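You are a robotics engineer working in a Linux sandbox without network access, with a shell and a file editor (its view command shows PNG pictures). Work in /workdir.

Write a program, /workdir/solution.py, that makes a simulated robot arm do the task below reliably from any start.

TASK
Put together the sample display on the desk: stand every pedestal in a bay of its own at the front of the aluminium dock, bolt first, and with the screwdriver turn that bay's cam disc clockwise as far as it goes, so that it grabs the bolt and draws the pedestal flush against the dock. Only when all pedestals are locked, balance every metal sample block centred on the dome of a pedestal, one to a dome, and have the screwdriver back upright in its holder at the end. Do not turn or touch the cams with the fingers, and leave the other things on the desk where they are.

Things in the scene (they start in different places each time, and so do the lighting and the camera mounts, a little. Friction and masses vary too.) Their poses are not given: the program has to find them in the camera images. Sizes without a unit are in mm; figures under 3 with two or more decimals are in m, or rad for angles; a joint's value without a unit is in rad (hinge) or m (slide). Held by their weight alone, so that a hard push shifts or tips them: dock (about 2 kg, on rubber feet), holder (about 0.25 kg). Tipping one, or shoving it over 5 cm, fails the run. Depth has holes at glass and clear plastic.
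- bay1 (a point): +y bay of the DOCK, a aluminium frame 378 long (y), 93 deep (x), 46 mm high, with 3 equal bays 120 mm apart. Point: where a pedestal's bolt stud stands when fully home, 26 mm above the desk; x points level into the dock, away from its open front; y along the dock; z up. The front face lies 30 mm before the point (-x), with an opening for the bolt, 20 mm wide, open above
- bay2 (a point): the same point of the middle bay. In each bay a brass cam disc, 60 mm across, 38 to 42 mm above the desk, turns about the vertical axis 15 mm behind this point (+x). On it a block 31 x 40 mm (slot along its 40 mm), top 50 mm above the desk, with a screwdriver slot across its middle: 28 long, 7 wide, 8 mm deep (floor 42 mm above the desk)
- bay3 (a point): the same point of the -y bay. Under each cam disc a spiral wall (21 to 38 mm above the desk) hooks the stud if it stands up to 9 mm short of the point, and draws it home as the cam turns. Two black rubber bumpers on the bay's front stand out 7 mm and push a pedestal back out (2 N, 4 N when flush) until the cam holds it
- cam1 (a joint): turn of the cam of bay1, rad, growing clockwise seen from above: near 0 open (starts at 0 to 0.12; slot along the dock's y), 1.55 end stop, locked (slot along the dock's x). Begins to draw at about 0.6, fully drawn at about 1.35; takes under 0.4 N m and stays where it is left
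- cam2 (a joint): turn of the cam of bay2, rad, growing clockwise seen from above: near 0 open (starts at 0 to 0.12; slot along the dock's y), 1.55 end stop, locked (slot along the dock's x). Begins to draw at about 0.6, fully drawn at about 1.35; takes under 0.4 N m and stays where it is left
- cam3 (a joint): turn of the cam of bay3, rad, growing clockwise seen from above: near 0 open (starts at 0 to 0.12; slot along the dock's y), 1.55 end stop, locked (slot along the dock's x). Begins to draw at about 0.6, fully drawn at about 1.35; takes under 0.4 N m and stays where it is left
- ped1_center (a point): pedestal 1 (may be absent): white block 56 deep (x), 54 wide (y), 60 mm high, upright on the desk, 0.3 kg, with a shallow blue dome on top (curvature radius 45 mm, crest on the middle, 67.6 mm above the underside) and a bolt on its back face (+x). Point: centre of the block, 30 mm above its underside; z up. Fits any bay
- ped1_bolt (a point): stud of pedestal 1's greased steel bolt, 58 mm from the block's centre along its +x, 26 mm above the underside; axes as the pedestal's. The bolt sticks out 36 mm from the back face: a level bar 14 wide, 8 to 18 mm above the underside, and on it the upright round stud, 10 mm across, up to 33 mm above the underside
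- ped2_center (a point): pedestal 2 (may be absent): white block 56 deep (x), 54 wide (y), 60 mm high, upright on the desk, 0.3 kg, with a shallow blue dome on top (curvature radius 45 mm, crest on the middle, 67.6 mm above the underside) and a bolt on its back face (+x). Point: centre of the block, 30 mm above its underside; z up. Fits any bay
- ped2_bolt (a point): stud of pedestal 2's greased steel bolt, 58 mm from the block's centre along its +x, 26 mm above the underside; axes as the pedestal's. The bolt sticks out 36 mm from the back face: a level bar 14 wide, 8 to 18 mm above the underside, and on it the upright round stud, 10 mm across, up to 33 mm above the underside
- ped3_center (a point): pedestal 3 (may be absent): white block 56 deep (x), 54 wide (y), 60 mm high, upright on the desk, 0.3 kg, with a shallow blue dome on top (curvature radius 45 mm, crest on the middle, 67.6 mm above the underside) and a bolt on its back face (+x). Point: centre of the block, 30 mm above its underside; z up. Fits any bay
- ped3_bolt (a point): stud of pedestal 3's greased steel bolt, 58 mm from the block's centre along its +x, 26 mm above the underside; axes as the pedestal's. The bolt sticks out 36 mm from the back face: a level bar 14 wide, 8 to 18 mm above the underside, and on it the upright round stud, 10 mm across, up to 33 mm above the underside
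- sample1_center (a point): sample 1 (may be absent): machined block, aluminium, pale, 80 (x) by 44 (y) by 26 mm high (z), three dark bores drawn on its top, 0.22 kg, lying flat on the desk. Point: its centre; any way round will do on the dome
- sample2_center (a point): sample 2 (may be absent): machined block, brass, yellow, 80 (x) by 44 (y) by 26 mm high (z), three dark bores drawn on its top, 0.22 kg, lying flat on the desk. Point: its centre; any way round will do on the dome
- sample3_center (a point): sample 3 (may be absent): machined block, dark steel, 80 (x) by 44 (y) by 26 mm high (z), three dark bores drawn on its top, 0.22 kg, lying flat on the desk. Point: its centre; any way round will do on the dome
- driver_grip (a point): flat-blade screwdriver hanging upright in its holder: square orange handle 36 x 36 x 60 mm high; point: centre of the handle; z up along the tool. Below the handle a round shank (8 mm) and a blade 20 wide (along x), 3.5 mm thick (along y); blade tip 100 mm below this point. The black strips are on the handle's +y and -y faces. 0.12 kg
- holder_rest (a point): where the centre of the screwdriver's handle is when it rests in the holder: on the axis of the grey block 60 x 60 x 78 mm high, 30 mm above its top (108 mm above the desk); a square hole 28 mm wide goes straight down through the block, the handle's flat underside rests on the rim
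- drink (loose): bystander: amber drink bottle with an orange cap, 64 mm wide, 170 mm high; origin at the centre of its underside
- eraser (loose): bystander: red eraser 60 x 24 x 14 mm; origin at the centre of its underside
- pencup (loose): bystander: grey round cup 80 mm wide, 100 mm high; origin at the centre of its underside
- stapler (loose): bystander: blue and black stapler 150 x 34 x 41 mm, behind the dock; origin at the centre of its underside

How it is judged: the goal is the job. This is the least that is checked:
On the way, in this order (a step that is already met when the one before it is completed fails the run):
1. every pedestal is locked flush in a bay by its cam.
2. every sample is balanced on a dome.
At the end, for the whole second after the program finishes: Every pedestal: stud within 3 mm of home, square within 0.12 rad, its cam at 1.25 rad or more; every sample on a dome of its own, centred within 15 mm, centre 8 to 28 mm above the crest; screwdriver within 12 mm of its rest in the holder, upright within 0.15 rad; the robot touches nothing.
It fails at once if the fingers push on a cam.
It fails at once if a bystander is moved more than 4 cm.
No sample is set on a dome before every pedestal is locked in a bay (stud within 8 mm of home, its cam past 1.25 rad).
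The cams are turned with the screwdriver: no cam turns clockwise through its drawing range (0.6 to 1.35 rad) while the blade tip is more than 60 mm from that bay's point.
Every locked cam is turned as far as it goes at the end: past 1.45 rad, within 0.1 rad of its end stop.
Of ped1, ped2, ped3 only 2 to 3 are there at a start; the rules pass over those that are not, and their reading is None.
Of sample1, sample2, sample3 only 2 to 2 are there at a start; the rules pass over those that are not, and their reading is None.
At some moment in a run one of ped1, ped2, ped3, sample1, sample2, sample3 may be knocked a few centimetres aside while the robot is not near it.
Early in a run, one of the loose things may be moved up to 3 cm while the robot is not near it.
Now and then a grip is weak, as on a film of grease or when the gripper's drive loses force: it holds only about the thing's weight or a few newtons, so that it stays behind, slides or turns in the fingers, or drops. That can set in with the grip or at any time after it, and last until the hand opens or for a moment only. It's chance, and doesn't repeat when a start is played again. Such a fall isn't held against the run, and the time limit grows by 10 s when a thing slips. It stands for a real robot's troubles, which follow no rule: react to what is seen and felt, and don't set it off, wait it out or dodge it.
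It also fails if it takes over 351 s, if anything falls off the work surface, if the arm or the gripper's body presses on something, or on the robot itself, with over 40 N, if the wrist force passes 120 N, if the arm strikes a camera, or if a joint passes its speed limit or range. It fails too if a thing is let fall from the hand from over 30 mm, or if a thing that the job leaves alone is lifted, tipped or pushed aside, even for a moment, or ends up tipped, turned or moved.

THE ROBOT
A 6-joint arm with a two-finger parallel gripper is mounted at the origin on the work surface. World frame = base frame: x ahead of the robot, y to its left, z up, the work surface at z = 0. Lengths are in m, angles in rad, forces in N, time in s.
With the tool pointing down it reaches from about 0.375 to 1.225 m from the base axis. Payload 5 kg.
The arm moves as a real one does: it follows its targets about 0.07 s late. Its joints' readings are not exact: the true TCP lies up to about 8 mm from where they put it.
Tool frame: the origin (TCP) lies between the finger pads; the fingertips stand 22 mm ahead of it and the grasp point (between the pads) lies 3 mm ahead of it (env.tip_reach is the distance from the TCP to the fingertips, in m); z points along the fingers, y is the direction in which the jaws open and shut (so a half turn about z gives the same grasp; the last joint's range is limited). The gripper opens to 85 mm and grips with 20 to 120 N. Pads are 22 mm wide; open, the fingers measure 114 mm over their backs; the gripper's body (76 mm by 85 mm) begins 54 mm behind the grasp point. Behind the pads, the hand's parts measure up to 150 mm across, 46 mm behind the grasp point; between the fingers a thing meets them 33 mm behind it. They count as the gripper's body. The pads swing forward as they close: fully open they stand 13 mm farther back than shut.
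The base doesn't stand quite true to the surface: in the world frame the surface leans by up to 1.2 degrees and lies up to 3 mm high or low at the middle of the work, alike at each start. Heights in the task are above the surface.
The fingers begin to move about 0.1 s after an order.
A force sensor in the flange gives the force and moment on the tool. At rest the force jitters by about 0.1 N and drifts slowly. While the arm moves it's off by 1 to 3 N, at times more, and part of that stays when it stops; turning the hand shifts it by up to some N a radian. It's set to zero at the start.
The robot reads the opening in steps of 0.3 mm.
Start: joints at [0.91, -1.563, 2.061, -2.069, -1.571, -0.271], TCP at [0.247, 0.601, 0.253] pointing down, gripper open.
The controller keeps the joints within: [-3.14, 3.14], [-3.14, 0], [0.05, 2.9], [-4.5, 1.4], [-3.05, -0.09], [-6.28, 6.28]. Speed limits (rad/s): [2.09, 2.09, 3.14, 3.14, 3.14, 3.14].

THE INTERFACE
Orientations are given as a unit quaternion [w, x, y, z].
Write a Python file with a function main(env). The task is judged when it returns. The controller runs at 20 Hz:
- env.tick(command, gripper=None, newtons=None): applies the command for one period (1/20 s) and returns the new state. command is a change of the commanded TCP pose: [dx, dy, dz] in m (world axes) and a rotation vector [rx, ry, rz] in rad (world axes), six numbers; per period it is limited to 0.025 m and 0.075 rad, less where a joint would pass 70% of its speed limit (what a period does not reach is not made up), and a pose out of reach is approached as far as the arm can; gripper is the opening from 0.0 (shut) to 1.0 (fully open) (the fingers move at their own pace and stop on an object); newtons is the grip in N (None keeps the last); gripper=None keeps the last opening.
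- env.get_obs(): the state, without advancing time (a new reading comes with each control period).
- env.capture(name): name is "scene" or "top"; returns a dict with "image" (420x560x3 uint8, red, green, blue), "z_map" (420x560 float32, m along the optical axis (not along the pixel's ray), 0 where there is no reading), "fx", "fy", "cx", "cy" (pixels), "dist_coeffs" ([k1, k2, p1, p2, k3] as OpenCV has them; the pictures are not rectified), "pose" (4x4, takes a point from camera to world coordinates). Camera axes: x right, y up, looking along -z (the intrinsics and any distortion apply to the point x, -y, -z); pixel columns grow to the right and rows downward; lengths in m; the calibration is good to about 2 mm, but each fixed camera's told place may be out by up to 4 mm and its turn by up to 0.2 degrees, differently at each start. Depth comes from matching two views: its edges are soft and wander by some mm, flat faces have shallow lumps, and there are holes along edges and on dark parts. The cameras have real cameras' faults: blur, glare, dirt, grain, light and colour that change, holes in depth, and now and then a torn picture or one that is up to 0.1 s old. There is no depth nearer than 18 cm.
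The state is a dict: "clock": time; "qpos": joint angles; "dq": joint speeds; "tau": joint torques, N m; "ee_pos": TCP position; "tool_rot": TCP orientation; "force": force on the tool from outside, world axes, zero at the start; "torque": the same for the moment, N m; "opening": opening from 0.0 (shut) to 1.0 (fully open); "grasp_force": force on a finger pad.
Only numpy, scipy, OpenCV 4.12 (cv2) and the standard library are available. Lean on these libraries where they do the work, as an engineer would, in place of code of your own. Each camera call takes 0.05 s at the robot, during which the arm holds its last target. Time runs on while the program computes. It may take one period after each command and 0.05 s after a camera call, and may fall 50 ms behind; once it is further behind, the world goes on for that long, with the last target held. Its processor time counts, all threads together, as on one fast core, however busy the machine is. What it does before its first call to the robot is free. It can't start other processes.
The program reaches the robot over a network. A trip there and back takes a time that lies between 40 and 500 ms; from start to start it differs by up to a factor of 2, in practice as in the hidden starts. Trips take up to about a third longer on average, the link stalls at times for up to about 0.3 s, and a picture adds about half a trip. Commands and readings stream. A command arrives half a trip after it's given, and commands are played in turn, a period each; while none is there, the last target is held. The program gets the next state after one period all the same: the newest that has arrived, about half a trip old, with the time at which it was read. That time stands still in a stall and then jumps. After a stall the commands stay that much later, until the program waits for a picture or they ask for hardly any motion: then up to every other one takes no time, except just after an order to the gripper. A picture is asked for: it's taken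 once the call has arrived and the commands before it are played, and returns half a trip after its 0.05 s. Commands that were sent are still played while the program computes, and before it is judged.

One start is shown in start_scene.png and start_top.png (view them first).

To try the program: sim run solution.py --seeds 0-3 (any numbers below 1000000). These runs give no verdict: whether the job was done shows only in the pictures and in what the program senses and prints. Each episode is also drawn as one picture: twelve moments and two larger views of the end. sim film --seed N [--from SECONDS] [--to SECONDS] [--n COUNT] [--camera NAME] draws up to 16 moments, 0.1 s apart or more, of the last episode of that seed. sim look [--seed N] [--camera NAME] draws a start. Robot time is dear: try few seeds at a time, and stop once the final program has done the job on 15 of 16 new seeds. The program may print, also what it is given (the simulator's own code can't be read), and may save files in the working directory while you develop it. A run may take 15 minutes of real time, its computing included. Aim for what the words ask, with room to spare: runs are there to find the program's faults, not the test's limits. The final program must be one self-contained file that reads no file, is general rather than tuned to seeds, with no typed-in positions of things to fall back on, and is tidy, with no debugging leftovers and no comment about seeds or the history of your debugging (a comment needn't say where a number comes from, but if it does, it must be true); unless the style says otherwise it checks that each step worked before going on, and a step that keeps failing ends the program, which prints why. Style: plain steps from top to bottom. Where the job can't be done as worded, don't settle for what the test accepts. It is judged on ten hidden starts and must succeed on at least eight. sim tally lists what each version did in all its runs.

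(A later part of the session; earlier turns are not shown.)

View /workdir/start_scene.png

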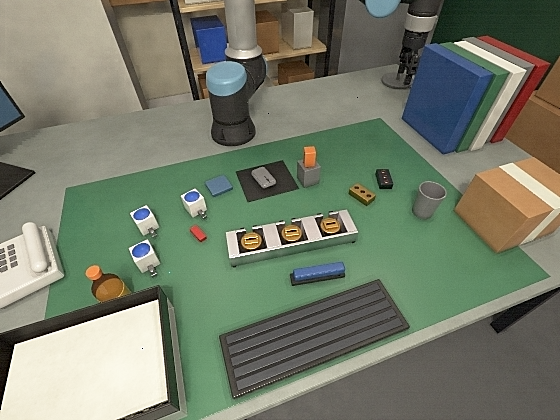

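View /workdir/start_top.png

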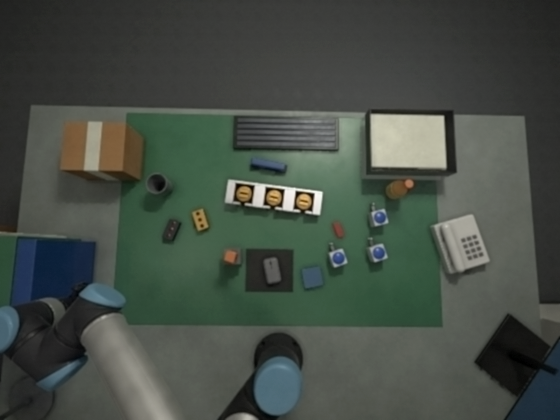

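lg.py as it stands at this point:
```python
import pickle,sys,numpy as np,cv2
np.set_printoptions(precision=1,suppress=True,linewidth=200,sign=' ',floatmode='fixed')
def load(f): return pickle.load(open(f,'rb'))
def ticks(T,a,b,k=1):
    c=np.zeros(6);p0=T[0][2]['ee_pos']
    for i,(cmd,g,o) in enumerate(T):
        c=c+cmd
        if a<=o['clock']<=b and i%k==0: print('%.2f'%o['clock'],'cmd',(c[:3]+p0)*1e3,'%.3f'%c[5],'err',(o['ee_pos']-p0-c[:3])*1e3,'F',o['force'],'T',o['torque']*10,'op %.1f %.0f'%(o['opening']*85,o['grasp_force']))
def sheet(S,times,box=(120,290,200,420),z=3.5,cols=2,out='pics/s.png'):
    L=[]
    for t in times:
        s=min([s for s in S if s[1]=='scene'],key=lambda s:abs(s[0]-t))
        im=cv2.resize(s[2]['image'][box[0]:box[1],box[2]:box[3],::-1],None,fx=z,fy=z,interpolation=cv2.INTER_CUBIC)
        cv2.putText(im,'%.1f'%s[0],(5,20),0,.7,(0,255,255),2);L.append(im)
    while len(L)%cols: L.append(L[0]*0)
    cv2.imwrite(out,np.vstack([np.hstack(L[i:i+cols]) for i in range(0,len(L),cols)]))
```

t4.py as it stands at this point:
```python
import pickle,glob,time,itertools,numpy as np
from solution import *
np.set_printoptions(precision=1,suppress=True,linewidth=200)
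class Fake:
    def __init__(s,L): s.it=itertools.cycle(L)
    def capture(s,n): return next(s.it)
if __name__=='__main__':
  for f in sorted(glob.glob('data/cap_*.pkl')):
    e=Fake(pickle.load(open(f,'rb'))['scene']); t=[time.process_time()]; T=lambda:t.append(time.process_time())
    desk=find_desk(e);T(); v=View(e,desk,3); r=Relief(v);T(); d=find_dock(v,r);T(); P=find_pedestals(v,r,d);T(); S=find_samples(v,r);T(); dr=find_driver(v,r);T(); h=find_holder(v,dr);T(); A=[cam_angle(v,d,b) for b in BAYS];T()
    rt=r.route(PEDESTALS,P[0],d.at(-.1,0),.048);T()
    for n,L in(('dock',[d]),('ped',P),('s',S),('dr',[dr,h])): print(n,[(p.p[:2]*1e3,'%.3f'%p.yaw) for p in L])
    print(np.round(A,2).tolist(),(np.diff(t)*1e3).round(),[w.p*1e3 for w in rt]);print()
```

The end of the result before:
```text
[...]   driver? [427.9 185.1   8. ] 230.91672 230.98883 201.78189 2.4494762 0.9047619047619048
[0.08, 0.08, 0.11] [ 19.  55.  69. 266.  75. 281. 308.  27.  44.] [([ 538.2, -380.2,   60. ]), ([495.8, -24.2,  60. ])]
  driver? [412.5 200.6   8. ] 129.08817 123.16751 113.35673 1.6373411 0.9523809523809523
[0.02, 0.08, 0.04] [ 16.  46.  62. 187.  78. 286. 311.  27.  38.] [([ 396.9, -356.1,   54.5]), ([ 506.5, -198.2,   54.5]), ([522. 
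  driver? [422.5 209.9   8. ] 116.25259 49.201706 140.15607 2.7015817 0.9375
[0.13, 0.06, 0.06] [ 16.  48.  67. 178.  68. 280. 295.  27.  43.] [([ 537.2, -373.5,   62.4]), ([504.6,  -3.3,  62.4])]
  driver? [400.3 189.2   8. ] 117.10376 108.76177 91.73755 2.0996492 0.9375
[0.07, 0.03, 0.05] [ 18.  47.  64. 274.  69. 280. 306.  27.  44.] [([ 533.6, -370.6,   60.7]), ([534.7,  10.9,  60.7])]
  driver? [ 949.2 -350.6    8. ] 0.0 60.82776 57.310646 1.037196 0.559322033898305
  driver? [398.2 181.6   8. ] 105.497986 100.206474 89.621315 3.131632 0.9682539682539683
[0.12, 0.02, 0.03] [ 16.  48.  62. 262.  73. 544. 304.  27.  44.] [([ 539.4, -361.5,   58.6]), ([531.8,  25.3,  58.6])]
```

```bash
cd /workdir; cat > go.sh <<'E'
cat solution.py logenv.py > dev.py; sim run dev.py --seeds $1 | sed 's/array//g; s/np.float64//g' | tee data/log_$1.txt
E
time sh go.sh 1
```

```text
seed 1: stopped at 72.22 s: the program stopped with an error, or used up its computing time (72.22 s, 3.02 s of it while the program computed)
  peaks (forces smoothed over 0.04 s; joint_speed as a share of its limit): {'wrist_N': 112.7, 'joint_speed': 0.38}
  printed:
    Traceback (most recent call last):
      File "/workdir/dev.py", line 894, in main
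        pickle.dump((L.ticks,L.shots,L.notes),open(f,'wb'))
        ~~~~~~~~~~~^^^^^^^^^^^^^^^^^^^^^^^^^^^^^^^^^^^^^^^^
    OSError: [Errno 27] File too large
    1.6   sample? [497.  431.5   0. ] 24.55110102891922 0.9642857142857143
    1.6   sample? [393.5 348.3   0. ] 26.071203872561455 0.9818181818181818
    1.9   driver? [420.8 203.9   8. ] 104.66609 106.45552 91.91251 1.3921655 0.890625
    3.2 trouble: the desk before the dock is not free
    4.2 trouble: the desk before the dock is not free
    5.2 trouble: the desk before the dock is not free
    15.2   offset [4.4 2.  4.2] 1.0
    17.6   peds [(([-266.1, -383.5,    0. ]), (-0.158)), (([-272.5, -227.9,    0. ]), (-0.208))] [(0.09), (0.07), (0.03)]
    23.7   route [([ 376.9, -229.2,   50.8]), ([519.2,  18.7,  50.8])]
    24.7   hold pedestal [-2.3  0.   2.8] pitch 0.048 0.93 56.7347913980484
    24.7   seen [-2.4  0.5 -0. ]
    27.8   hold pedestal [-2.4 -0.   2.3] pitch 0.016 0.88 56.69710993766785
    27.8   seen [-3.3  1.5 -0. ]
    32.3   desk at -0.6096851302814995
    43.4   pushed False -4.99999999999999
    45.4 trouble: the pedestal did not come flush
    47.5 trouble: the dock is not to be seen
    48.8   peds [(([-82.8,   0. ,   0. ]), (-0.013)), (([-266.5, -383.3,    0. ]), (-0.16))] [(0.09), (0.07), (0.03)]
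    57.4 trouble: the pedestal did not touch the desk
    59.6   peds [(([-83. ,   1.4,   0. ]), (0.017)), (([-266.6, -383. ,    0. ]), (-0.161))] [(0.09), (0.07), (0.03)]
    65.5   desk at 0.5574675295830778
    67.6   pushed True -0.5119475558284514
    72.2 trouble: the dock is not to be seen
    72.2 gave up: the dock is not to be seen
    /workdir/data/run_21328497739.pkl 43 shots
seed 1 drawn, picture: /workdir/pics/film_9_1.png
1 run

real	2m55.393s
user	0m0.049s
sys	0m0.011s
```

View /workdir/pics/film_9_1.png

```bash
cd /workdir; ls -la data/run*; df -h . | tail -1; python3 - <<'E'
import pickle
from lg import *
u=pickle._Unpickler(open('data/run_21328497739.pkl','rb'))
try: u.load()
except Exception as e: print(repr(e))
L=[v for v in u.memo.values() if isinstance(v,list)]
T=L[0]; S=[v for v in u.memo.values() if isinstance(v,tuple) and len(v)==3 and isinstance(v[1],str) and v[1]=='scene']
pickle.dump((T,S,[]),open('data/r1.pkl','wb'))
ticks(T,32,44,6); print(); ticks(T,51,58,4)
sheet(S,[2,14.6,24.3,27.4,47,72])
E
```

View /workdir/pics/s.png

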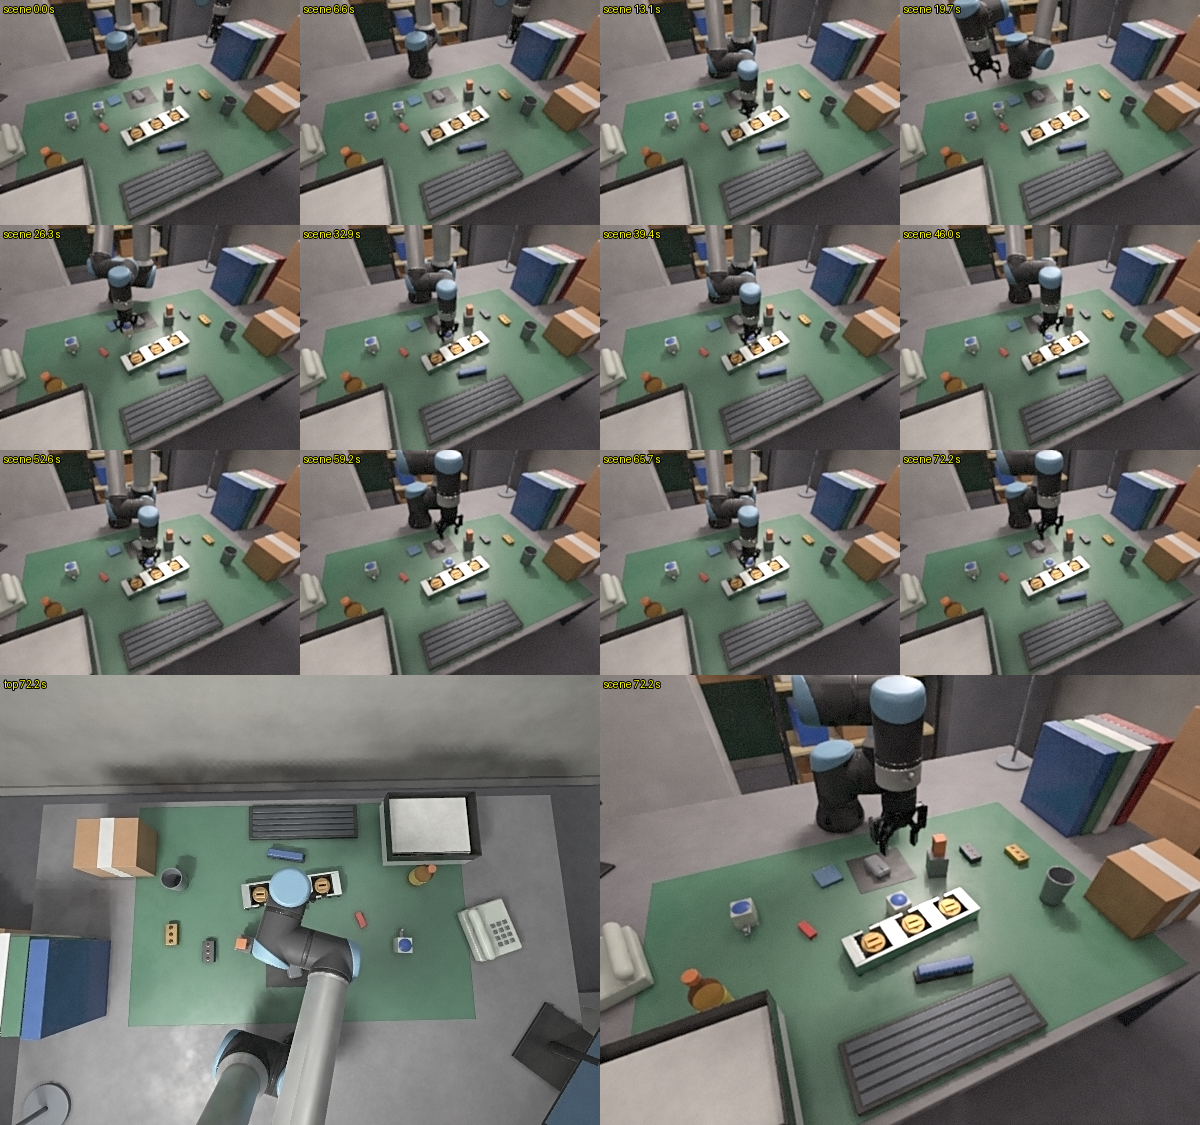

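```text
-rw-r--r-- 1 agent agent  4940624 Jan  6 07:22 data/run_20136081811.pkl
-rw-r--r-- 1 agent agent 51650901 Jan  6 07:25 data/run_20348854822.pkl
-rw-r--r-- 1 agent agent 67108864 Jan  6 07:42 data/run_21328497739.pkl
/dev/vda        252G  2.0G   80G   3% /
EOFError()
32.08 cmd [ 517.8   15.2   40.9] -1.054 err [ 0.2 -0.0  0.8] F [-6.3  2.0  7.7] T [ 5.2  5.4 -0.2] op 53.0 59
32.38 cmd [ 517.8   15.2   43.0] -1.054 err [ 0.3  0.0 -1.9] F [-5.6  2.2  7.5] T [ 5.9  3.1 -0.1] op 53.0 60
32.68 cmd [ 517.8   15.1   43.8] -1.054 err [-0.2  0.0 -0.2] F [-4.3 -0.4 -3.5] T [-0.1  0.5 -0.1] op 53.0 59
32.98 cmd [ 519.3   15.3   43.8] -1.054 err [-1.8 -0.1 -0.2] F [-4.2 -0.5 -3.3] T [-0.0  0.6 -0.0] op 53.0 59
33.28 cmd [ 522.2   15.7   43.8] -1.054 err [-2.1 -0.2 -0.2] F [-3.9 -0.5 -3.2] T [-0.0  0.5 -0.1] op 53.0 59
33.58 cmd [ 525.2   16.1   43.8] -1.054 err [-2.2 -0.2 -0.2] F [-4.9 -0.3 -3.5] T [ 0.0  0.6 -0.2] op 53.0 59
33.88 cmd [ 528.2   16.5   43.9] -1.054 err [-2.1 -0.2 -0.2] F [-4.9 -0.6 -3.8] T [-0.1  0.6 -0.1] op 53.0 59
34.18 cmd [ 531.2   16.8   43.9] -1.054 err [-2.1 -0.2 -0.2] F [-4.4 -0.3 -3.7] T [-0.0  0.7 -0.1] op 53.0 59
34.48 cmd [ 534.2   17.2   43.9] -1.054 err [-2.1 -0.2 -0.2] F [-4.4 -0.7 -3.3] T [-0.1  0.6 -0.1] op 53.0 59
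34.78 cmd [ 537.1   17.6   44.0] -1.054 err [-2.1 -0.2 -0.2] F [-4.6 -0.7 -3.9] T [-0.1  0.7 -0.2] op 53.0 59
35.08 cmd [ 540.1   18.0   44.0] -1.054 err [-2.3 -0.2 -0.3] F [-6.6 -1.1 -1.9] T [-2.1  6.5 -0.8] op 53.0 59
35.38 cmd [ 543.0   18.3   44.0] -1.054 err [-2.2 -0.2 -0.3] F [-7.4 -1.3 -2.0] T [-3.2  7.8 -1.0] op 53.0 59
35.68 cmd [ 545.8   18.7   44.1] -1.054 err [-2.3 -0.2 -0.3] F [-7.9 -1.9 -0.9] T [-4.6  9.7 -1.2] op 53.0 59
35.98 cmd [ 548.3   19.0   44.1] -1.054 err [-2.3 -0.1 -0.5] F [-11.5  -1.7   0.3] T [-5.0 17.7 -1.8] op 53.0 59
36.28 cmd [ 549.5   19.2   44.1] -1.054 err [-1.1  0.0 -0.5] F [-11.4  -1.4  -0.6] T [-4.6 17.8 -1.6] op 53.0 58
36.58 cmd [ 549.5   19.2   44.1] -1.054 err [-0.7  0.1 -0.4] F [-10.5  -1.8  -0.8] T [-4.3 16.2 -1.5] op 53.0 58
36.88 cmd [ 549.5   19.2   44.1] -1.054 err [-0.7  0.1 -0.4] F [-10.7  -1.8  -0.8] T [-4.3 16.4 -1.6] op 53.0 58
37.18 cmd [ 549.5   19.2   44.1] -1.054 err [-0.7  0.1 -0.4] F [-10.7  -1.5  -0.6] T [-4.2 16.3 -1.6] op 53.0 58
37.48 cmd [ 549.5   19.2   44.1] -1.054 err [-0.7  0.1 -0.4] F [-10.3  -1.8  -0.9] T [-4.2 16.4 -1.7] op 53.0 58
37.78 cmd [ 549.5   19.2   44.1] -1.054 err [-0.7  0.1 -0.5] F [-10.3  -1.7  -0.5] T [-4.3 16.2 -1.5] op 53.0 58
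38.08 cmd [ 549.5   19.2   44.1] -1.054 err [-0.7  0.1 -0.4] F [-10.5  -1.7  -0.8] T [-4.2 16.2 -1.5] op 53.0 58
38.38 cmd [ 549.5   19.2   44.1] -1.054 err [-0.7  0.1 -0.4] F [-10.4  -1.6  -0.8] T [-4.2 16.3 -1.6] op 53.0 58
38.68 cmd [ 549.5   19.2   44.1] -1.054 err [-0.7  0.1 -0.4] F [-10.5  -1.7  -0.9] T [-4.4 16.2 -1.5] op 53.0 58
38.98 cmd [ 549.5   19.2   44.1] -1.054 err [-0.7  0.1 -0.4] F [-10.5  -1.8  -1.0] T [-4.3 16.3 -1.6] op 53.0 58
39.28 cmd [ 549.5   19.2   44.1] -1.054 err [-0.7  0.1 -0.4] F [-10.7  -1.7  -0.8] T [-4.1 16.4 -1.5] op 53.0 58
39.58 cmd [ 549.5   19.2   44.1] -1.054 err [-0.7  0.1 -0.4] F [-10.4  -1.8  -0.7] T [-4.3 16.3 -1.6] op 53.0 58
39.85 cmd [ 549.5   19.2   44.1] -1.054 err [-0.7  0.1 -0.4] F [-10.3  -1.7  -1.0] T [-4.1 16.2 -1.6] op 53.0 58
40.18 cmd [ 549.5   19.2   44.1] -1.054 err [-0.7  0.1 -0.4] F [-10.4  -1.8  -1.0] T [-4.3 16.3 -1.5] op 53.0 58
40.48 cmd [ 549.5   19.2   44.1] -1.054 err [-0.7  0.1 -0.4] F [-10.5  -1.6  -0.7] T [-4.3 16.3 -1.6] op 53.0 58
40.78 cmd [ 549.5   19.2   44.1] -1.054 err [-0.7  0.1 -0.5] F [-10.6  -1.8  -0.7] T [-4.3 16.3 -1.5] op 53.0 58
41.08 cmd [ 549.5   19.2   44.1] -1.054 err [-0.7  0.1 -0.4] F [-10.3  -1.9  -0.9] T [-4.4 16.2 -1.5] op 53.0 58
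41.38 cmd [ 549.5   19.2   44.1] -1.054 err [-0.7  0.1 -0.4] F [-10.7  -1.8  -0.7] T [-4.3 16.4 -1.6] op 53.0 58
41.68 cmd [ 549.5   19.2   44.1] -1.054 err [-0.7  0.1 -0.4] F [-10.6  -1.6  -0.5] T [-4.3 16.5 -1.5] op 53.0 58
41.98 cmd [ 549.5   19.2   44.1] -1.054 err [-0.7  0.1 -0.4] F [-10.5  -1.7  -0.7] T [-4.3 16.2 -1.6] op 53.0 58
42.28 cmd [ 549.5   19.2   44.1] -1.054 err [-0.7  0.1 -0.4] F [-10.4  -1.7  -0.8] T [-4.2 16.3 -1.5] op 53.0 58
42.58 cmd [ 549.5   19.2   44.1] -1.054 err [-0.7  0.1 -0.4] F [-10.6  -1.7  -0.4] T [-4.3 16.2 -1.5] op 53.0 58
42.88 cmd [ 549.5   19.2   44.1] -1.054 err [-0.7  0.1 -0.4] F [-10.6  -1.8  -1.0] T [-4.2 16.2 -1.6] op 53.0 58
43.18 cmd [ 549.5   19.2   44.1] -1.054 err [-0.7  0.1 -0.4] F [-10.4  -1.6  -0.7] T [-4.3 16.4 -1.6] op 53.0 58
43.48 cmd [ 549.5   19.2   44.1] -1.054 err [-0.7  0.1 -0.4] F [-10.4  -1.8  -0.7] T [-4.4 16.3 -1.5] op 53.0 58
43.78 cmd [ 549.5   19.2   42.7] -1.054 err [-0.8  0.1  1.0] F [-10.5  -1.3  -0.8] T [-4.3 16.3 -1.6] op 53.0 58

51.25 cmd [ 531.0   17.9   98.8] -1.067 err [-0.0 -0.0  2.2] F [-4.0 -0.9  1.0] T [-0.1  0.5 -0.2] op 80.1 0
51.45 cmd [ 531.1   18.0   83.1] -1.067 err [ 0.0 -0.2 13.8] F [-4.5 -0.2  1.2] T [-0.0  0.6 -0.1] op 80.1 0
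51.65 cmd [ 531.3   18.3   60.9] -1.067 err [-0.1 -0.2 19.3] F [-4.8  0.0  1.2] T [-0.1  0.6 -0.3] op 80.1 0
51.85 cmd [ 531.5   18.4   45.2] -1.067 err [-0.2 -0.1 13.0] F [-3.3 -1.1  1.6] T [-0.1  0.4 -0.3] op 80.1 0
52.04 cmd [ 531.5   18.4   43.0] -1.067 err [-0.2  0.0  1.6] F [-4.4 -0.8 -0.5] T [-0.1  0.4 -0.3] op 80.1 0
52.25 cmd [ 531.5   18.4   43.0] -1.067 err [-0.1 -0.0 -0.1] F [-4.4 -0.2  0.8] T [-0.0  0.5 -0.2] op 76.3 0
52.45 cmd [ 531.5   18.4   43.0] -1.067 err [-0.0  0.0 -0.0] F [-3.9 -0.4  0.7] T [-0.1  0.5 -0.3] op 68.5 0
52.65 cmd [ 531.5   18.4   43.0] -1.067 err [-0.0 -0.0 -0.0] F [-4.2 -0.7  0.5] T [-0.0  0.5 -0.1] op 60.8 0
52.85 cmd [ 531.5   18.4   43.0] -1.067 err [ 0.2 -0.1  0.2] F [-4.6  0.1  4.4] T [-0.7  0.7 -0.3] op 53.5 22
53.05 cmd [ 531.5   18.4   43.0] -1.067 err [ 0.2 -0.1  0.2] F [-4.4 -0.3  2.8] T [-1.8  0.0  0.0] op 53.5 22
53.24 cmd [ 531.5   18.4   43.0] -1.067 err [ 0.2 -0.1  0.1] F [-4.4 -0.4  2.8] T [-1.7 -0.1  0.1] op 53.5 22
53.45 cmd [ 531.5   18.4   43.0] -1.067 err [ 0.2 -0.1  0.1] F [-4.3 -0.4  3.0] T [-1.8  0.0  0.1] op 53.5 22
53.65 cmd [ 531.5   18.4   45.0] -1.057 err [-0.1 -0.0 -1.4] F [-4.5 -0.6 -2.0] T [-1.5  0.0 -0.1] op 53.5 21
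53.85 cmd [ 531.5   18.4   45.0] -1.054 err [-0.1  0.0 -0.1] F [-4.6 -0.8 -1.1] T [-1.4  1.7 -0.3] op 53.5 20
54.05 cmd [ 531.5   18.4   45.0] -1.054 err [-0.1 -0.0 -0.1] F [-5.3 -0.9 -0.2] T [-1.5  2.3 -0.4] op 53.5 20
54.25 cmd [ 531.5   18.4   44.0] -1.054 err [-0.1 -0.0  1.0] F [-5.5 -0.8  0.4] T [-1.3  3.1 -0.6] op 53.5 20
54.45 cmd [ 531.5   18.4   42.6] -1.054 err [ 0.1  0.0  1.3] F [-4.6  0.4  2.5] T [ 3.0  1.0 -0.4] op 53.5 21
54.65 cmd [ 531.5   18.4   41.2] -1.054 err [ 0.1  0.0  1.3] F [-4.4  0.5  2.4] T [ 3.4  1.0 -0.3] op 53.5 22
54.85 cmd [ 531.5   18.5   39.8] -1.054 err [ 0.1  0.0  1.3] F [-4.2  1.1  2.3] T [ 3.1  0.9 -0.1] op 53.5 20
55.05 cmd [ 531.5   18.5   38.4] -1.054 err [ 0.1  0.0  1.3] F [-4.2  1.4  2.3] T [ 3.2  0.9 -0.2] op 53.5 20
55.24 cmd [ 531.6   18.5   37.0] -1.054 err [ 0.1  0.0  1.4] F [-4.4  1.7  2.0] T [ 3.1  0.9 -0.1] op 53.5 20
55.45 cmd [ 531.6   18.5   35.7] -1.054 err [ 0.0  0.0  1.3] F [-4.3  1.3  2.3] T [ 3.1  1.0  0.0] op 53.5 20
55.65 cmd [ 531.6   18.5   35.0] -1.054 err [ 0.1  0.0  0.6] F [-4.2  1.3  2.4] T [ 3.0  0.8 -0.0] op 53.5 20
55.85 cmd [ 531.6   18.5   35.0] -1.054 err [ 0.0  0.0  0.0] F [-4.6  1.4  2.5] T [ 2.8  1.0 -0.1] op 53.5 20
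56.05 cmd [ 531.6   18.5   35.0] -1.054 err [ 0.1  0.0  0.1] F [-4.1  1.2  2.3] T [ 2.7  0.5  0.0] op 53.5 20
56.25 cmd [ 531.6   18.5   33.0] -1.054 err [ 0.1  0.0  1.7] F [-4.0  0.9  2.6] T [ 3.0  1.0 -0.2] op 53.5 20
56.45 cmd [ 531.6   18.5   33.0] -1.054 err [ 0.1  0.0  0.0] F [-4.2  0.8  2.4] T [ 2.5  1.0 -0.1] op 53.5 20
56.65 cmd [ 531.6   18.5   33.0] -1.054 err [ 0.0  0.0  0.0] F [-3.9 -0.4  0.2] T [ 0.1  0.5 -0.1] op 54.4 0
56.85 cmd [ 531.6   18.5   33.0] -1.054 err [-0.0 -0.0 -0.0] F [-4.4 -0.3  0.3] T [ 0.1  0.6 -0.1] op 58.4 0
57.05 cmd [ 531.6   18.5   33.0] -1.054 err [-0.0 -0.0 -0.0] F [-4.0 -0.6  0.2] T [ 0.0  0.5 -0.3] op 58.6 0
57.25 cmd [ 531.6   18.5   33.0] -1.054 err [-0.0 -0.0 -0.0] F [-4.3 -0.3  0.6] T [-0.0  0.7 -0.1] op 68.0 0
57.45 cmd [ 531.5   18.5   38.3] -1.054 err [ 0.0  0.0 -5.2] F [-4.1 -0.4  0.3] T [-0.2  0.5 -0.1] op 70.7 0
57.65 cmd [ 531.2   18.1   76.9] -1.054 err [  0.0   0.4 -36.3] F [-4.1 -0.3 -2.2] T [ 0.1  0.4 -0.2] op 70.7 0
57.85 cmd [ 530.6   17.5  139.5] -1.054 err [  0.3   0.6 -57.4] F [-3.2  0.3  0.1] T [ 0.0  0.4 -0.1] op 70.7 0
```

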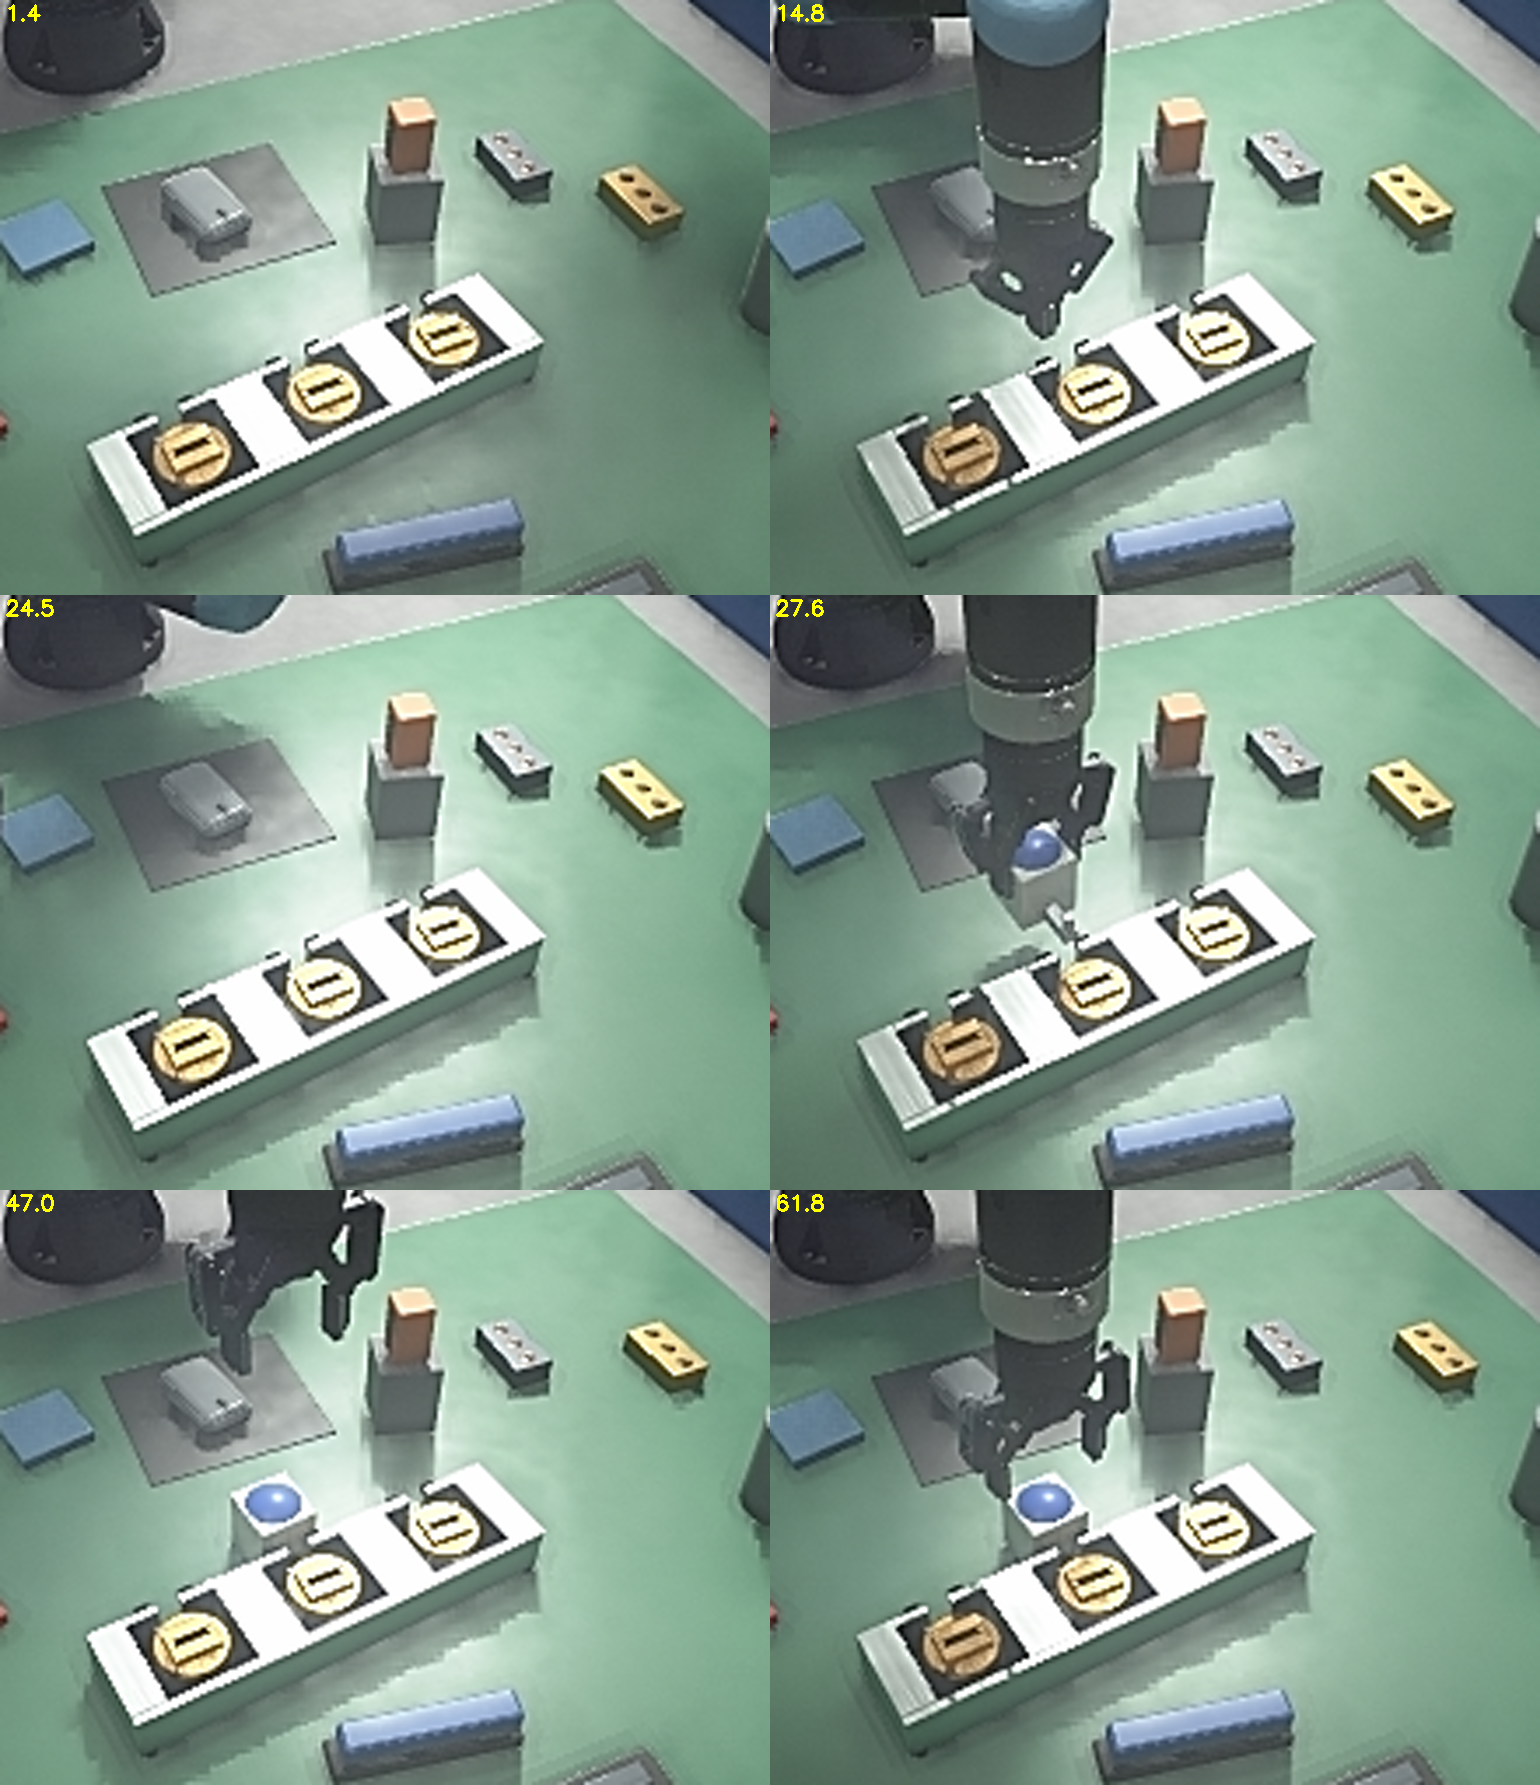

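```bash
cd /workdir; cat > t5.py <<'E'
from t4 import *
from lg import *
T,S,N=load('data/r1.pkl')
F=np.array([np.linalg.norm(t[2]['force']) for t in T]); print([(round(T[i][2]['clock'],1),F[i].round()) for i in np.nonzero(F>25)[0]])
t=T[F.argmax()][2]['clock']; ticks(T,t-.5,t+.6)
desk=find_desk(Fake([s[2] for s in S[:3]]))
v=View(Fake([s[2] for s in S[:3]]),desk,3); d=find_dock(v,Relief(v))
for s in S[::2]:
    v=View(Fake([s[2]]),desk,1); q=v.fit(DOCK,d,level(.006,.02)); print('%.1f'%s[0],d.local(q.p)*1e3,'%.3f'%(q.yaw-d.yaw), d.local(v.fit(PEDESTAL_TOP,d.at(-.08),level(.005,.05)).p)*1e3 if s[0]>44 else '')
ticks(T,62,68.5,3)
E
python3 t5.py
```

```text
[(13.3, np.float64(29.0)), (13.4, np.float64(63.0)), (13.4, np.float64(90.0)), (13.5, np.float64(116.0)), (13.5, np.float64(119.0)), (13.6, np.float64(113.0)), (13.6, np.float64(111.0)), (13.7, np.float64(111.0)), (13.7, np.float64(109.0)), (13.8, np.float64(63.0)), (65.3, np.float64(28.0)), (65.3, np.float64(35.0)), (65.4, np.float64(34.0)), (65.4, np.float64(33.0)), (65.5, np.float64(32.0)), (65.5, np.float64(32.0)), (65.6, np.float64(26.0))]
13.02 cmd [ 524.0   19.0   19.0] -1.054 err [-0.0 -0.0  1.6] F [-4.1 -1.0  0.6] T [-0.1  0.5 -0.2] op 0.0 0
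13.07 cmd [ 524.0   19.0   18.5] -1.054 err [-0.0 -0.0  1.6] F [-4.0 -0.4  0.6] T [-0.0  0.6 -0.1] op 0.0 0
13.12 cmd [ 524.0   19.0   18.1] -1.054 err [-0.0 -0.0  1.6] F [-4.0 -0.0  0.5] T [ 0.1  0.6 -0.2] op 0.0 0
13.17 cmd [ 524.0   19.0   17.6] -1.054 err [-0.0 -0.0  1.6] F [-4.3 -0.0  0.8] T [-0.0  0.6 -0.2] op 0.0 0
13.21 cmd [ 524.0   19.0   17.2] -1.054 err [-0.0 -0.0  1.7] F [-4.4 -0.3  1.2] T [ 0.0  0.5 -0.3] op 0.0 0
13.27 cmd [ 524.0   19.0   16.7] -1.054 err [-0.0 -0.0  1.6] F [-3.7  0.4  0.4] T [ 0.0  0.5  0.0] op 0.0 0
13.32 cmd [ 524.0   19.0   16.3] -1.054 err [ 0.0 -0.1  1.7] F [-14.9   1.7  24.4] T [  4.6  31.9   0.3] op 0.0 12
13.37 cmd [ 524.0   19.0   16.3] -1.054 err [ 0.1 -0.1  1.5] F [-30.1   3.8  55.3] T [ 12.6  74.8   1.0] op 0.0 27
13.42 cmd [ 524.0   19.0   16.3] -1.054 err [ 0.1 -0.1  1.4] F [-42.9   5.1  79.4] T [  18.1  108.9    1.4] op 0.0 40
13.47 cmd [ 524.0   19.0   16.3] -1.054 err [ 0.2 -0.1  1.3] F [-54.3   6.8 102.8] T [  23.5  141.2    1.8] op 0.0 51
13.52 cmd [ 524.0   19.0   16.3] -1.054 err [ 0.2 -0.1  1.3] F [-55.8   7.4 104.3] T [  23.8  145.3    2.0] op 0.0 52
13.57 cmd [ 524.0   19.0   16.3] -1.054 err [ 0.2 -0.1  1.3] F [-53.7   6.6  99.7] T [  22.2  139.6    1.7] op 0.0 50
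13.62 cmd [ 524.0   19.0   17.1] -1.054 err [ 0.2 -0.1  0.4] F [-52.9   6.4  97.5] T [  21.6  137.4    1.6] op 0.0 49
13.66 cmd [ 524.0   19.0   18.0] -1.054 err [ 0.2 -0.1 -0.4] F [-52.6   6.5  97.2] T [  21.5  136.7    1.7] op 0.0 48
13.72 cmd [ 524.0   19.0   19.5] -1.054 err [ 0.2 -0.1 -1.8] F [-52.1   6.2  95.2] T [  21.4  134.0    1.6] op 0.0 48
13.77 cmd [ 523.9   18.9   23.6] -1.054 err [ 0.2 -0.0 -5.8] F [-31.9   3.9  53.8] T [ 12.7  80.7   1.1] op 0.0 27
13.82 cmd [ 523.9   18.9   29.6] -1.054 err [  0.1   0.1 -11.5] F [-6.9 -0.1  4.7] T [ 0.9 11.0 -0.1] op 0.0 3
13.87 cmd [ 523.8   18.8   36.3] -1.054 err [  0.1   0.2 -17.4] F [-3.3  0.2 -1.5] T [ 0.1  0.3 -0.1] op 0.0 0
13.92 cmd [ 523.7   18.8   42.3] -1.054 err [  0.0   0.2 -21.0] F [-4.3 -0.1 -1.7] T [-0.0  0.6 -0.1] op 0.0 0
13.97 cmd [ 523.7   18.7   46.5] -1.054 err [ -0.1   0.2 -20.6] F [-4.5  0.7 -1.2] T [ 0.0  0.6 -0.0] op 0.0 0
14.02 cmd [ 523.7   18.7   48.0] -1.054 err [ -0.1   0.2 -16.0] F [-4.0 -1.1 -1.3] T [-0.0  0.6 -0.1] op 0.0 0
14.06 cmd [ 523.7   18.7   48.0] -1.054 err [  0.0   0.1 -10.7] F [-4.0 -0.4 -0.1] T [ 0.0  0.6  0.0] op 0.0 0
14.12 cmd [ 523.7   18.7   48.0] -1.054 err [ 0.1  0.0 -4.3] F [-3.7 -0.4  0.8] T [ 0.0  0.8 -0.2] op 0.0 0
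0.1 [-0.0 -0.0  0.0] 0.001 
0.6 [-0.0  0.0  0.0] -0.000 
1.2 [-0.1 -0.0  0.0] -0.000 
2.7 [-0.1  0.0  0.0] 0.000 
3.1 [ 0.0 -0.0  0.0] 0.001 
3.9 [ 0.0 -0.0  0.0] 0.001 
4.7 [-0.0 -0.0  0.0] 0.000 
5.1 [-0.0  0.0  0.0] -0.000 
5.9 [-0.1  0.0  0.0] 0.000 
14.8 [ 0.0 -0.0  0.0] 0.000 
15.2 [ 0.0 -0.0  0.0] 0.001 
16.9 [-0.0  0.1  0.0] 0.000 
21.4 [-0.0  0.1  0.0] 0.000 
24.7 [-0.0  0.1  0.0] -0.000 
27.8 [-0.0 -0.0  0.0] 0.000 
47.2 [-0.0  0.1  0.0] 0.000 [-82.9   0.3   0.0]
48.0 [-0.0  0.1  0.0] 0.000 [-82.8   0.1   0.0]
48.4 [-0.0  0.1  0.0] 0.000 [-82.8  -0.6   0.0]
58.9 [-0.1  0.1  0.0] 0.001 [-83.1   1.4   0.0]
59.3 [-0.0  0.1  0.0] 0.000 [-83.1   1.3   0.0]
62.14 cmd [ 530.6   19.3   83.1] -1.036 err [-0.0 -0.2 14.0] F [-4.4 -0.0  1.1] T [-0.0  0.7 -0.3] op 80.1 0
62.29 cmd [ 530.8   19.4   66.4] -1.036 err [-0.0 -0.2 19.1] F [-5.0  0.0  1.0] T [-0.0  0.6 -0.1] op 80.1 0
62.44 cmd [ 530.9   19.6   51.5] -1.036 err [-0.1 -0.2 17.5] F [-3.8 -0.2 -1.4] T [-0.1  0.5 -0.0] op 80.1 0
62.59 cmd [ 531.0   19.7   43.6] -1.036 err [-0.2 -0.1  9.9] F [-3.2 -1.2 -0.7] T [-0.0  0.6 -0.1] op 80.1 0
62.74 cmd [ 531.0   19.7   43.0] -1.036 err [-0.2  0.0  1.3] F [-4.0 -0.7 -1.3] T [-0.1  0.5 -0.1] op 80.1 0
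62.89 cmd [ 531.0   19.7   43.0] -1.036 err [-0.1  0.0 -0.1] F [-3.7 -0.6 -0.0] T [-0.1  0.4 -0.1] op 78.2 0
63.04 cmd [ 531.0   19.7   43.0] -1.036 err [-0.0 -0.0 -0.0] F [-3.4 -0.7 -0.4] T [-0.0  0.4 -0.2] op 72.6 0
63.19 cmd [ 531.0   19.7   43.0] -1.036 err [-0.0 -0.0 -0.0] F [-3.4 -0.5 -0.1] T [-0.1  0.6 -0.1] op 66.7 0
63.34 cmd [ 531.0   19.7   43.0] -1.036 err [-0.0 -0.0 -0.0] F [-3.3 -0.7 -0.1] T [-0.1  0.6 -0.3] op 60.8 0
63.49 cmd [ 531.0   19.7   43.0] -1.036 err [ 0.1 -0.0  0.0] F [-3.9 -1.0 -0.3] T [-0.4  0.7 -0.1] op 54.9 0
63.63 cmd [ 531.0   19.7   43.0] -1.036 err [ 0.3 -0.2  0.2] F [-3.6 -3.3  2.9] T [-8.1  0.4 -1.6] op 53.5 21
63.79 cmd [ 531.0   19.7   43.0] -1.036 err [ 0.3 -0.2  0.2] F [-3.9 -3.3  2.8] T [-8.2  0.4 -1.5] op 53.5 21
63.94 cmd [ 531.0   19.7   43.0] -1.036 err [ 0.4 -0.3  0.3] F [-4.3 -2.8  5.9] T [-7.0  1.7 -1.3] op 53.0 53
64.09 cmd [ 531.0   19.7   43.0] -1.036 err [ 0.4 -0.3  0.3] F [-4.3 -2.7  5.6] T [-7.2  1.7 -1.2] op 53.0 53
64.24 cmd [ 531.0   19.6   45.0] -1.036 err [ 0.4 -0.2 -1.7] F [-4.1 -2.9  5.7] T [-7.3  1.7 -1.2] op 53.0 53
64.39 cmd [ 531.1   18.3   45.0] -1.053 err [-0.2  1.1 -0.6] F [-3.9 -4.4 -2.7] T [-13.3  -0.9  -2.4] op 53.0 53
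64.53 cmd [ 531.1   18.3   45.0] -1.053 err [-0.3  0.3 -0.2] F [-4.1 -0.3 -3.4] T [-0.5  0.9 -0.0] op 53.0 53
64.69 cmd [ 531.1   18.3   45.0] -1.053 err [-0.3  0.1 -0.2] F [-4.3  0.1 -3.1] T [-0.0  0.6 -0.1] op 53.0 53
64.84 cmd [ 531.1   18.3   44.7] -1.053 err [-0.3  0.1  0.1] F [-4.3  0.1 -3.2] T [-0.1  0.5 -0.2] op 53.0 53
64.99 cmd [ 531.2   18.3   43.6] -1.053 err [-0.2  0.1  1.0] F [-4.0  0.1 -3.3] T [-0.1  0.7 -0.2] op 53.0 53
65.14 cmd [ 531.2   18.3   42.6] -1.053 err [-0.3  0.1  1.0] F [-4.0  0.2 -3.7] T [-0.0  0.8 -0.0] op 53.0 53
65.29 cmd [ 531.2   18.3   42.2] -1.053 err [ 0.5 -0.2  1.0] F [-11.3   1.9  25.8] T [  3.8  19.7   0.1] op 53.0 56
65.44 cmd [ 531.2   18.3   42.2] -1.053 err [ 1.0 -0.3  1.0] F [-13.2   1.8  30.7] T [  6.0  24.6   0.4] op 53.0 57
65.59 cmd [ 531.2   18.3   44.3] -1.053 err [ 1.0 -0.3 -1.1] F [-9.9  1.9 24.3] T [  4.6  16.4   0.3] op 53.0 56
65.74 cmd [ 531.1   18.3   45.1] -1.053 err [-0.1  0.0 -1.2] F [-3.9  0.0 -3.3] T [ 0.1  1.0 -0.1] op 53.0 53
65.89 cmd [ 531.1   18.3   45.1] -1.053 err [-0.2  0.1 -0.1] F [-4.7 -0.7 -3.6] T [-0.1  0.8 -0.1] op 53.0 53
66.04 cmd [ 531.6   18.3   45.1] -1.053 err [-0.7  0.0 -0.2] F [-4.5 -0.6 -3.8] T [-0.0  0.8 -0.2] op 53.0 53
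66.19 cmd [ 533.1   18.5   45.1] -1.053 err [-2.0 -0.1 -0.2] F [-4.6 -0.6 -3.5] T [-0.1  0.9 -0.1] op 53.0 53
66.34 cmd [ 534.6   18.7   45.1] -1.053 err [-2.0 -0.1 -0.2] F [-4.5 -0.4 -2.8] T [-0.2  0.6 -0.1] op 53.0 53
66.49 cmd [ 536.1   18.9   45.1] -1.053 err [-2.0 -0.2 -0.2] F [-4.4 -0.9 -3.3] T [-0.0  0.9 -0.2] op 53.0 53
66.64 cmd [ 537.6   19.1   45.2] -1.053 err [-2.1 -0.2 -0.3] F [-6.6 -0.5 -2.1] T [-1.5  6.7  0.4] op 53.0 53
66.79 cmd [ 539.1   19.3   45.2] -1.053 err [-2.1 -0.2 -0.3] F [-7.3 -0.5 -2.2] T [-2.1  7.5  0.1] op 53.0 53
66.93 cmd [ 540.6   19.5   45.2] -1.053 err [-2.3 -0.2 -0.3] F [-7.5 -2.1 -2.1] T [-2.8  8.3  0.1] op 53.0 53
67.08 cmd [ 542.0   19.7   45.2] -1.053 err [-2.2 -0.2 -0.3] F [-7.8 -1.9 -0.6] T [-3.4  9.2  0.2] op 53.0 53
67.24 cmd [ 543.4   19.8   45.2] -1.053 err [-2.2 -0.2 -0.3] F [-8.1 -2.4 -0.8] T [-4.1 10.1  0.1] op 53.0 53
67.39 cmd [ 543.9   19.9   45.2] -1.053 err [-1.9  0.0 -0.7] F [-14.2  -2.7  -0.8] T [-4.9 26.5  1.5] op 53.0 53
67.54 cmd [ 543.9   19.9   45.2] -1.053 err [-1.1  0.2 -0.7] F [-14.3  -2.4  -0.4] T [-4.4 26.5  1.3] op 53.0 53
67.69 cmd [ 540.7   19.5   45.2] -1.053 err [ 2.1  0.6 -0.6] F [-13.2  -2.0  -1.4] T [-3.3 23.7  1.2] op 53.0 53
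67.83 cmd [ 535.4   18.8   45.1] -1.053 err [ 5.3  0.9 -0.5] F [-6.5 -0.5 -4.5] T [-1.3  9.6  0.4] op 53.0 53
67.99 cmd [ 535.4   18.8   45.1] -1.053 err [ 0.1  0.3 -0.5] F [-4.4 -0.3 -3.4] T [ 0.2  1.6 -0.1] op 53.0 53
68.13 cmd [ 535.4   18.8   45.1] -1.053 err [-0.3  0.1 -0.2] F [-3.3 -0.0 -3.3] T [-0.1  0.6 -0.1] op 53.0 53
68.29 cmd [ 535.4   18.8   44.7] -1.053 err [-0.3  0.1  0.2] F [-3.2 -0.3 -3.5] T [ 0.0  0.6 -0.2] op 53.0 53
68.44 cmd [ 535.4   18.8   44.1] -1.053 err [-0.3  0.1  0.5] F [-3.4  0.0 -3.5] T [-0.1  0.7 -0.1] op 53.0 53
```

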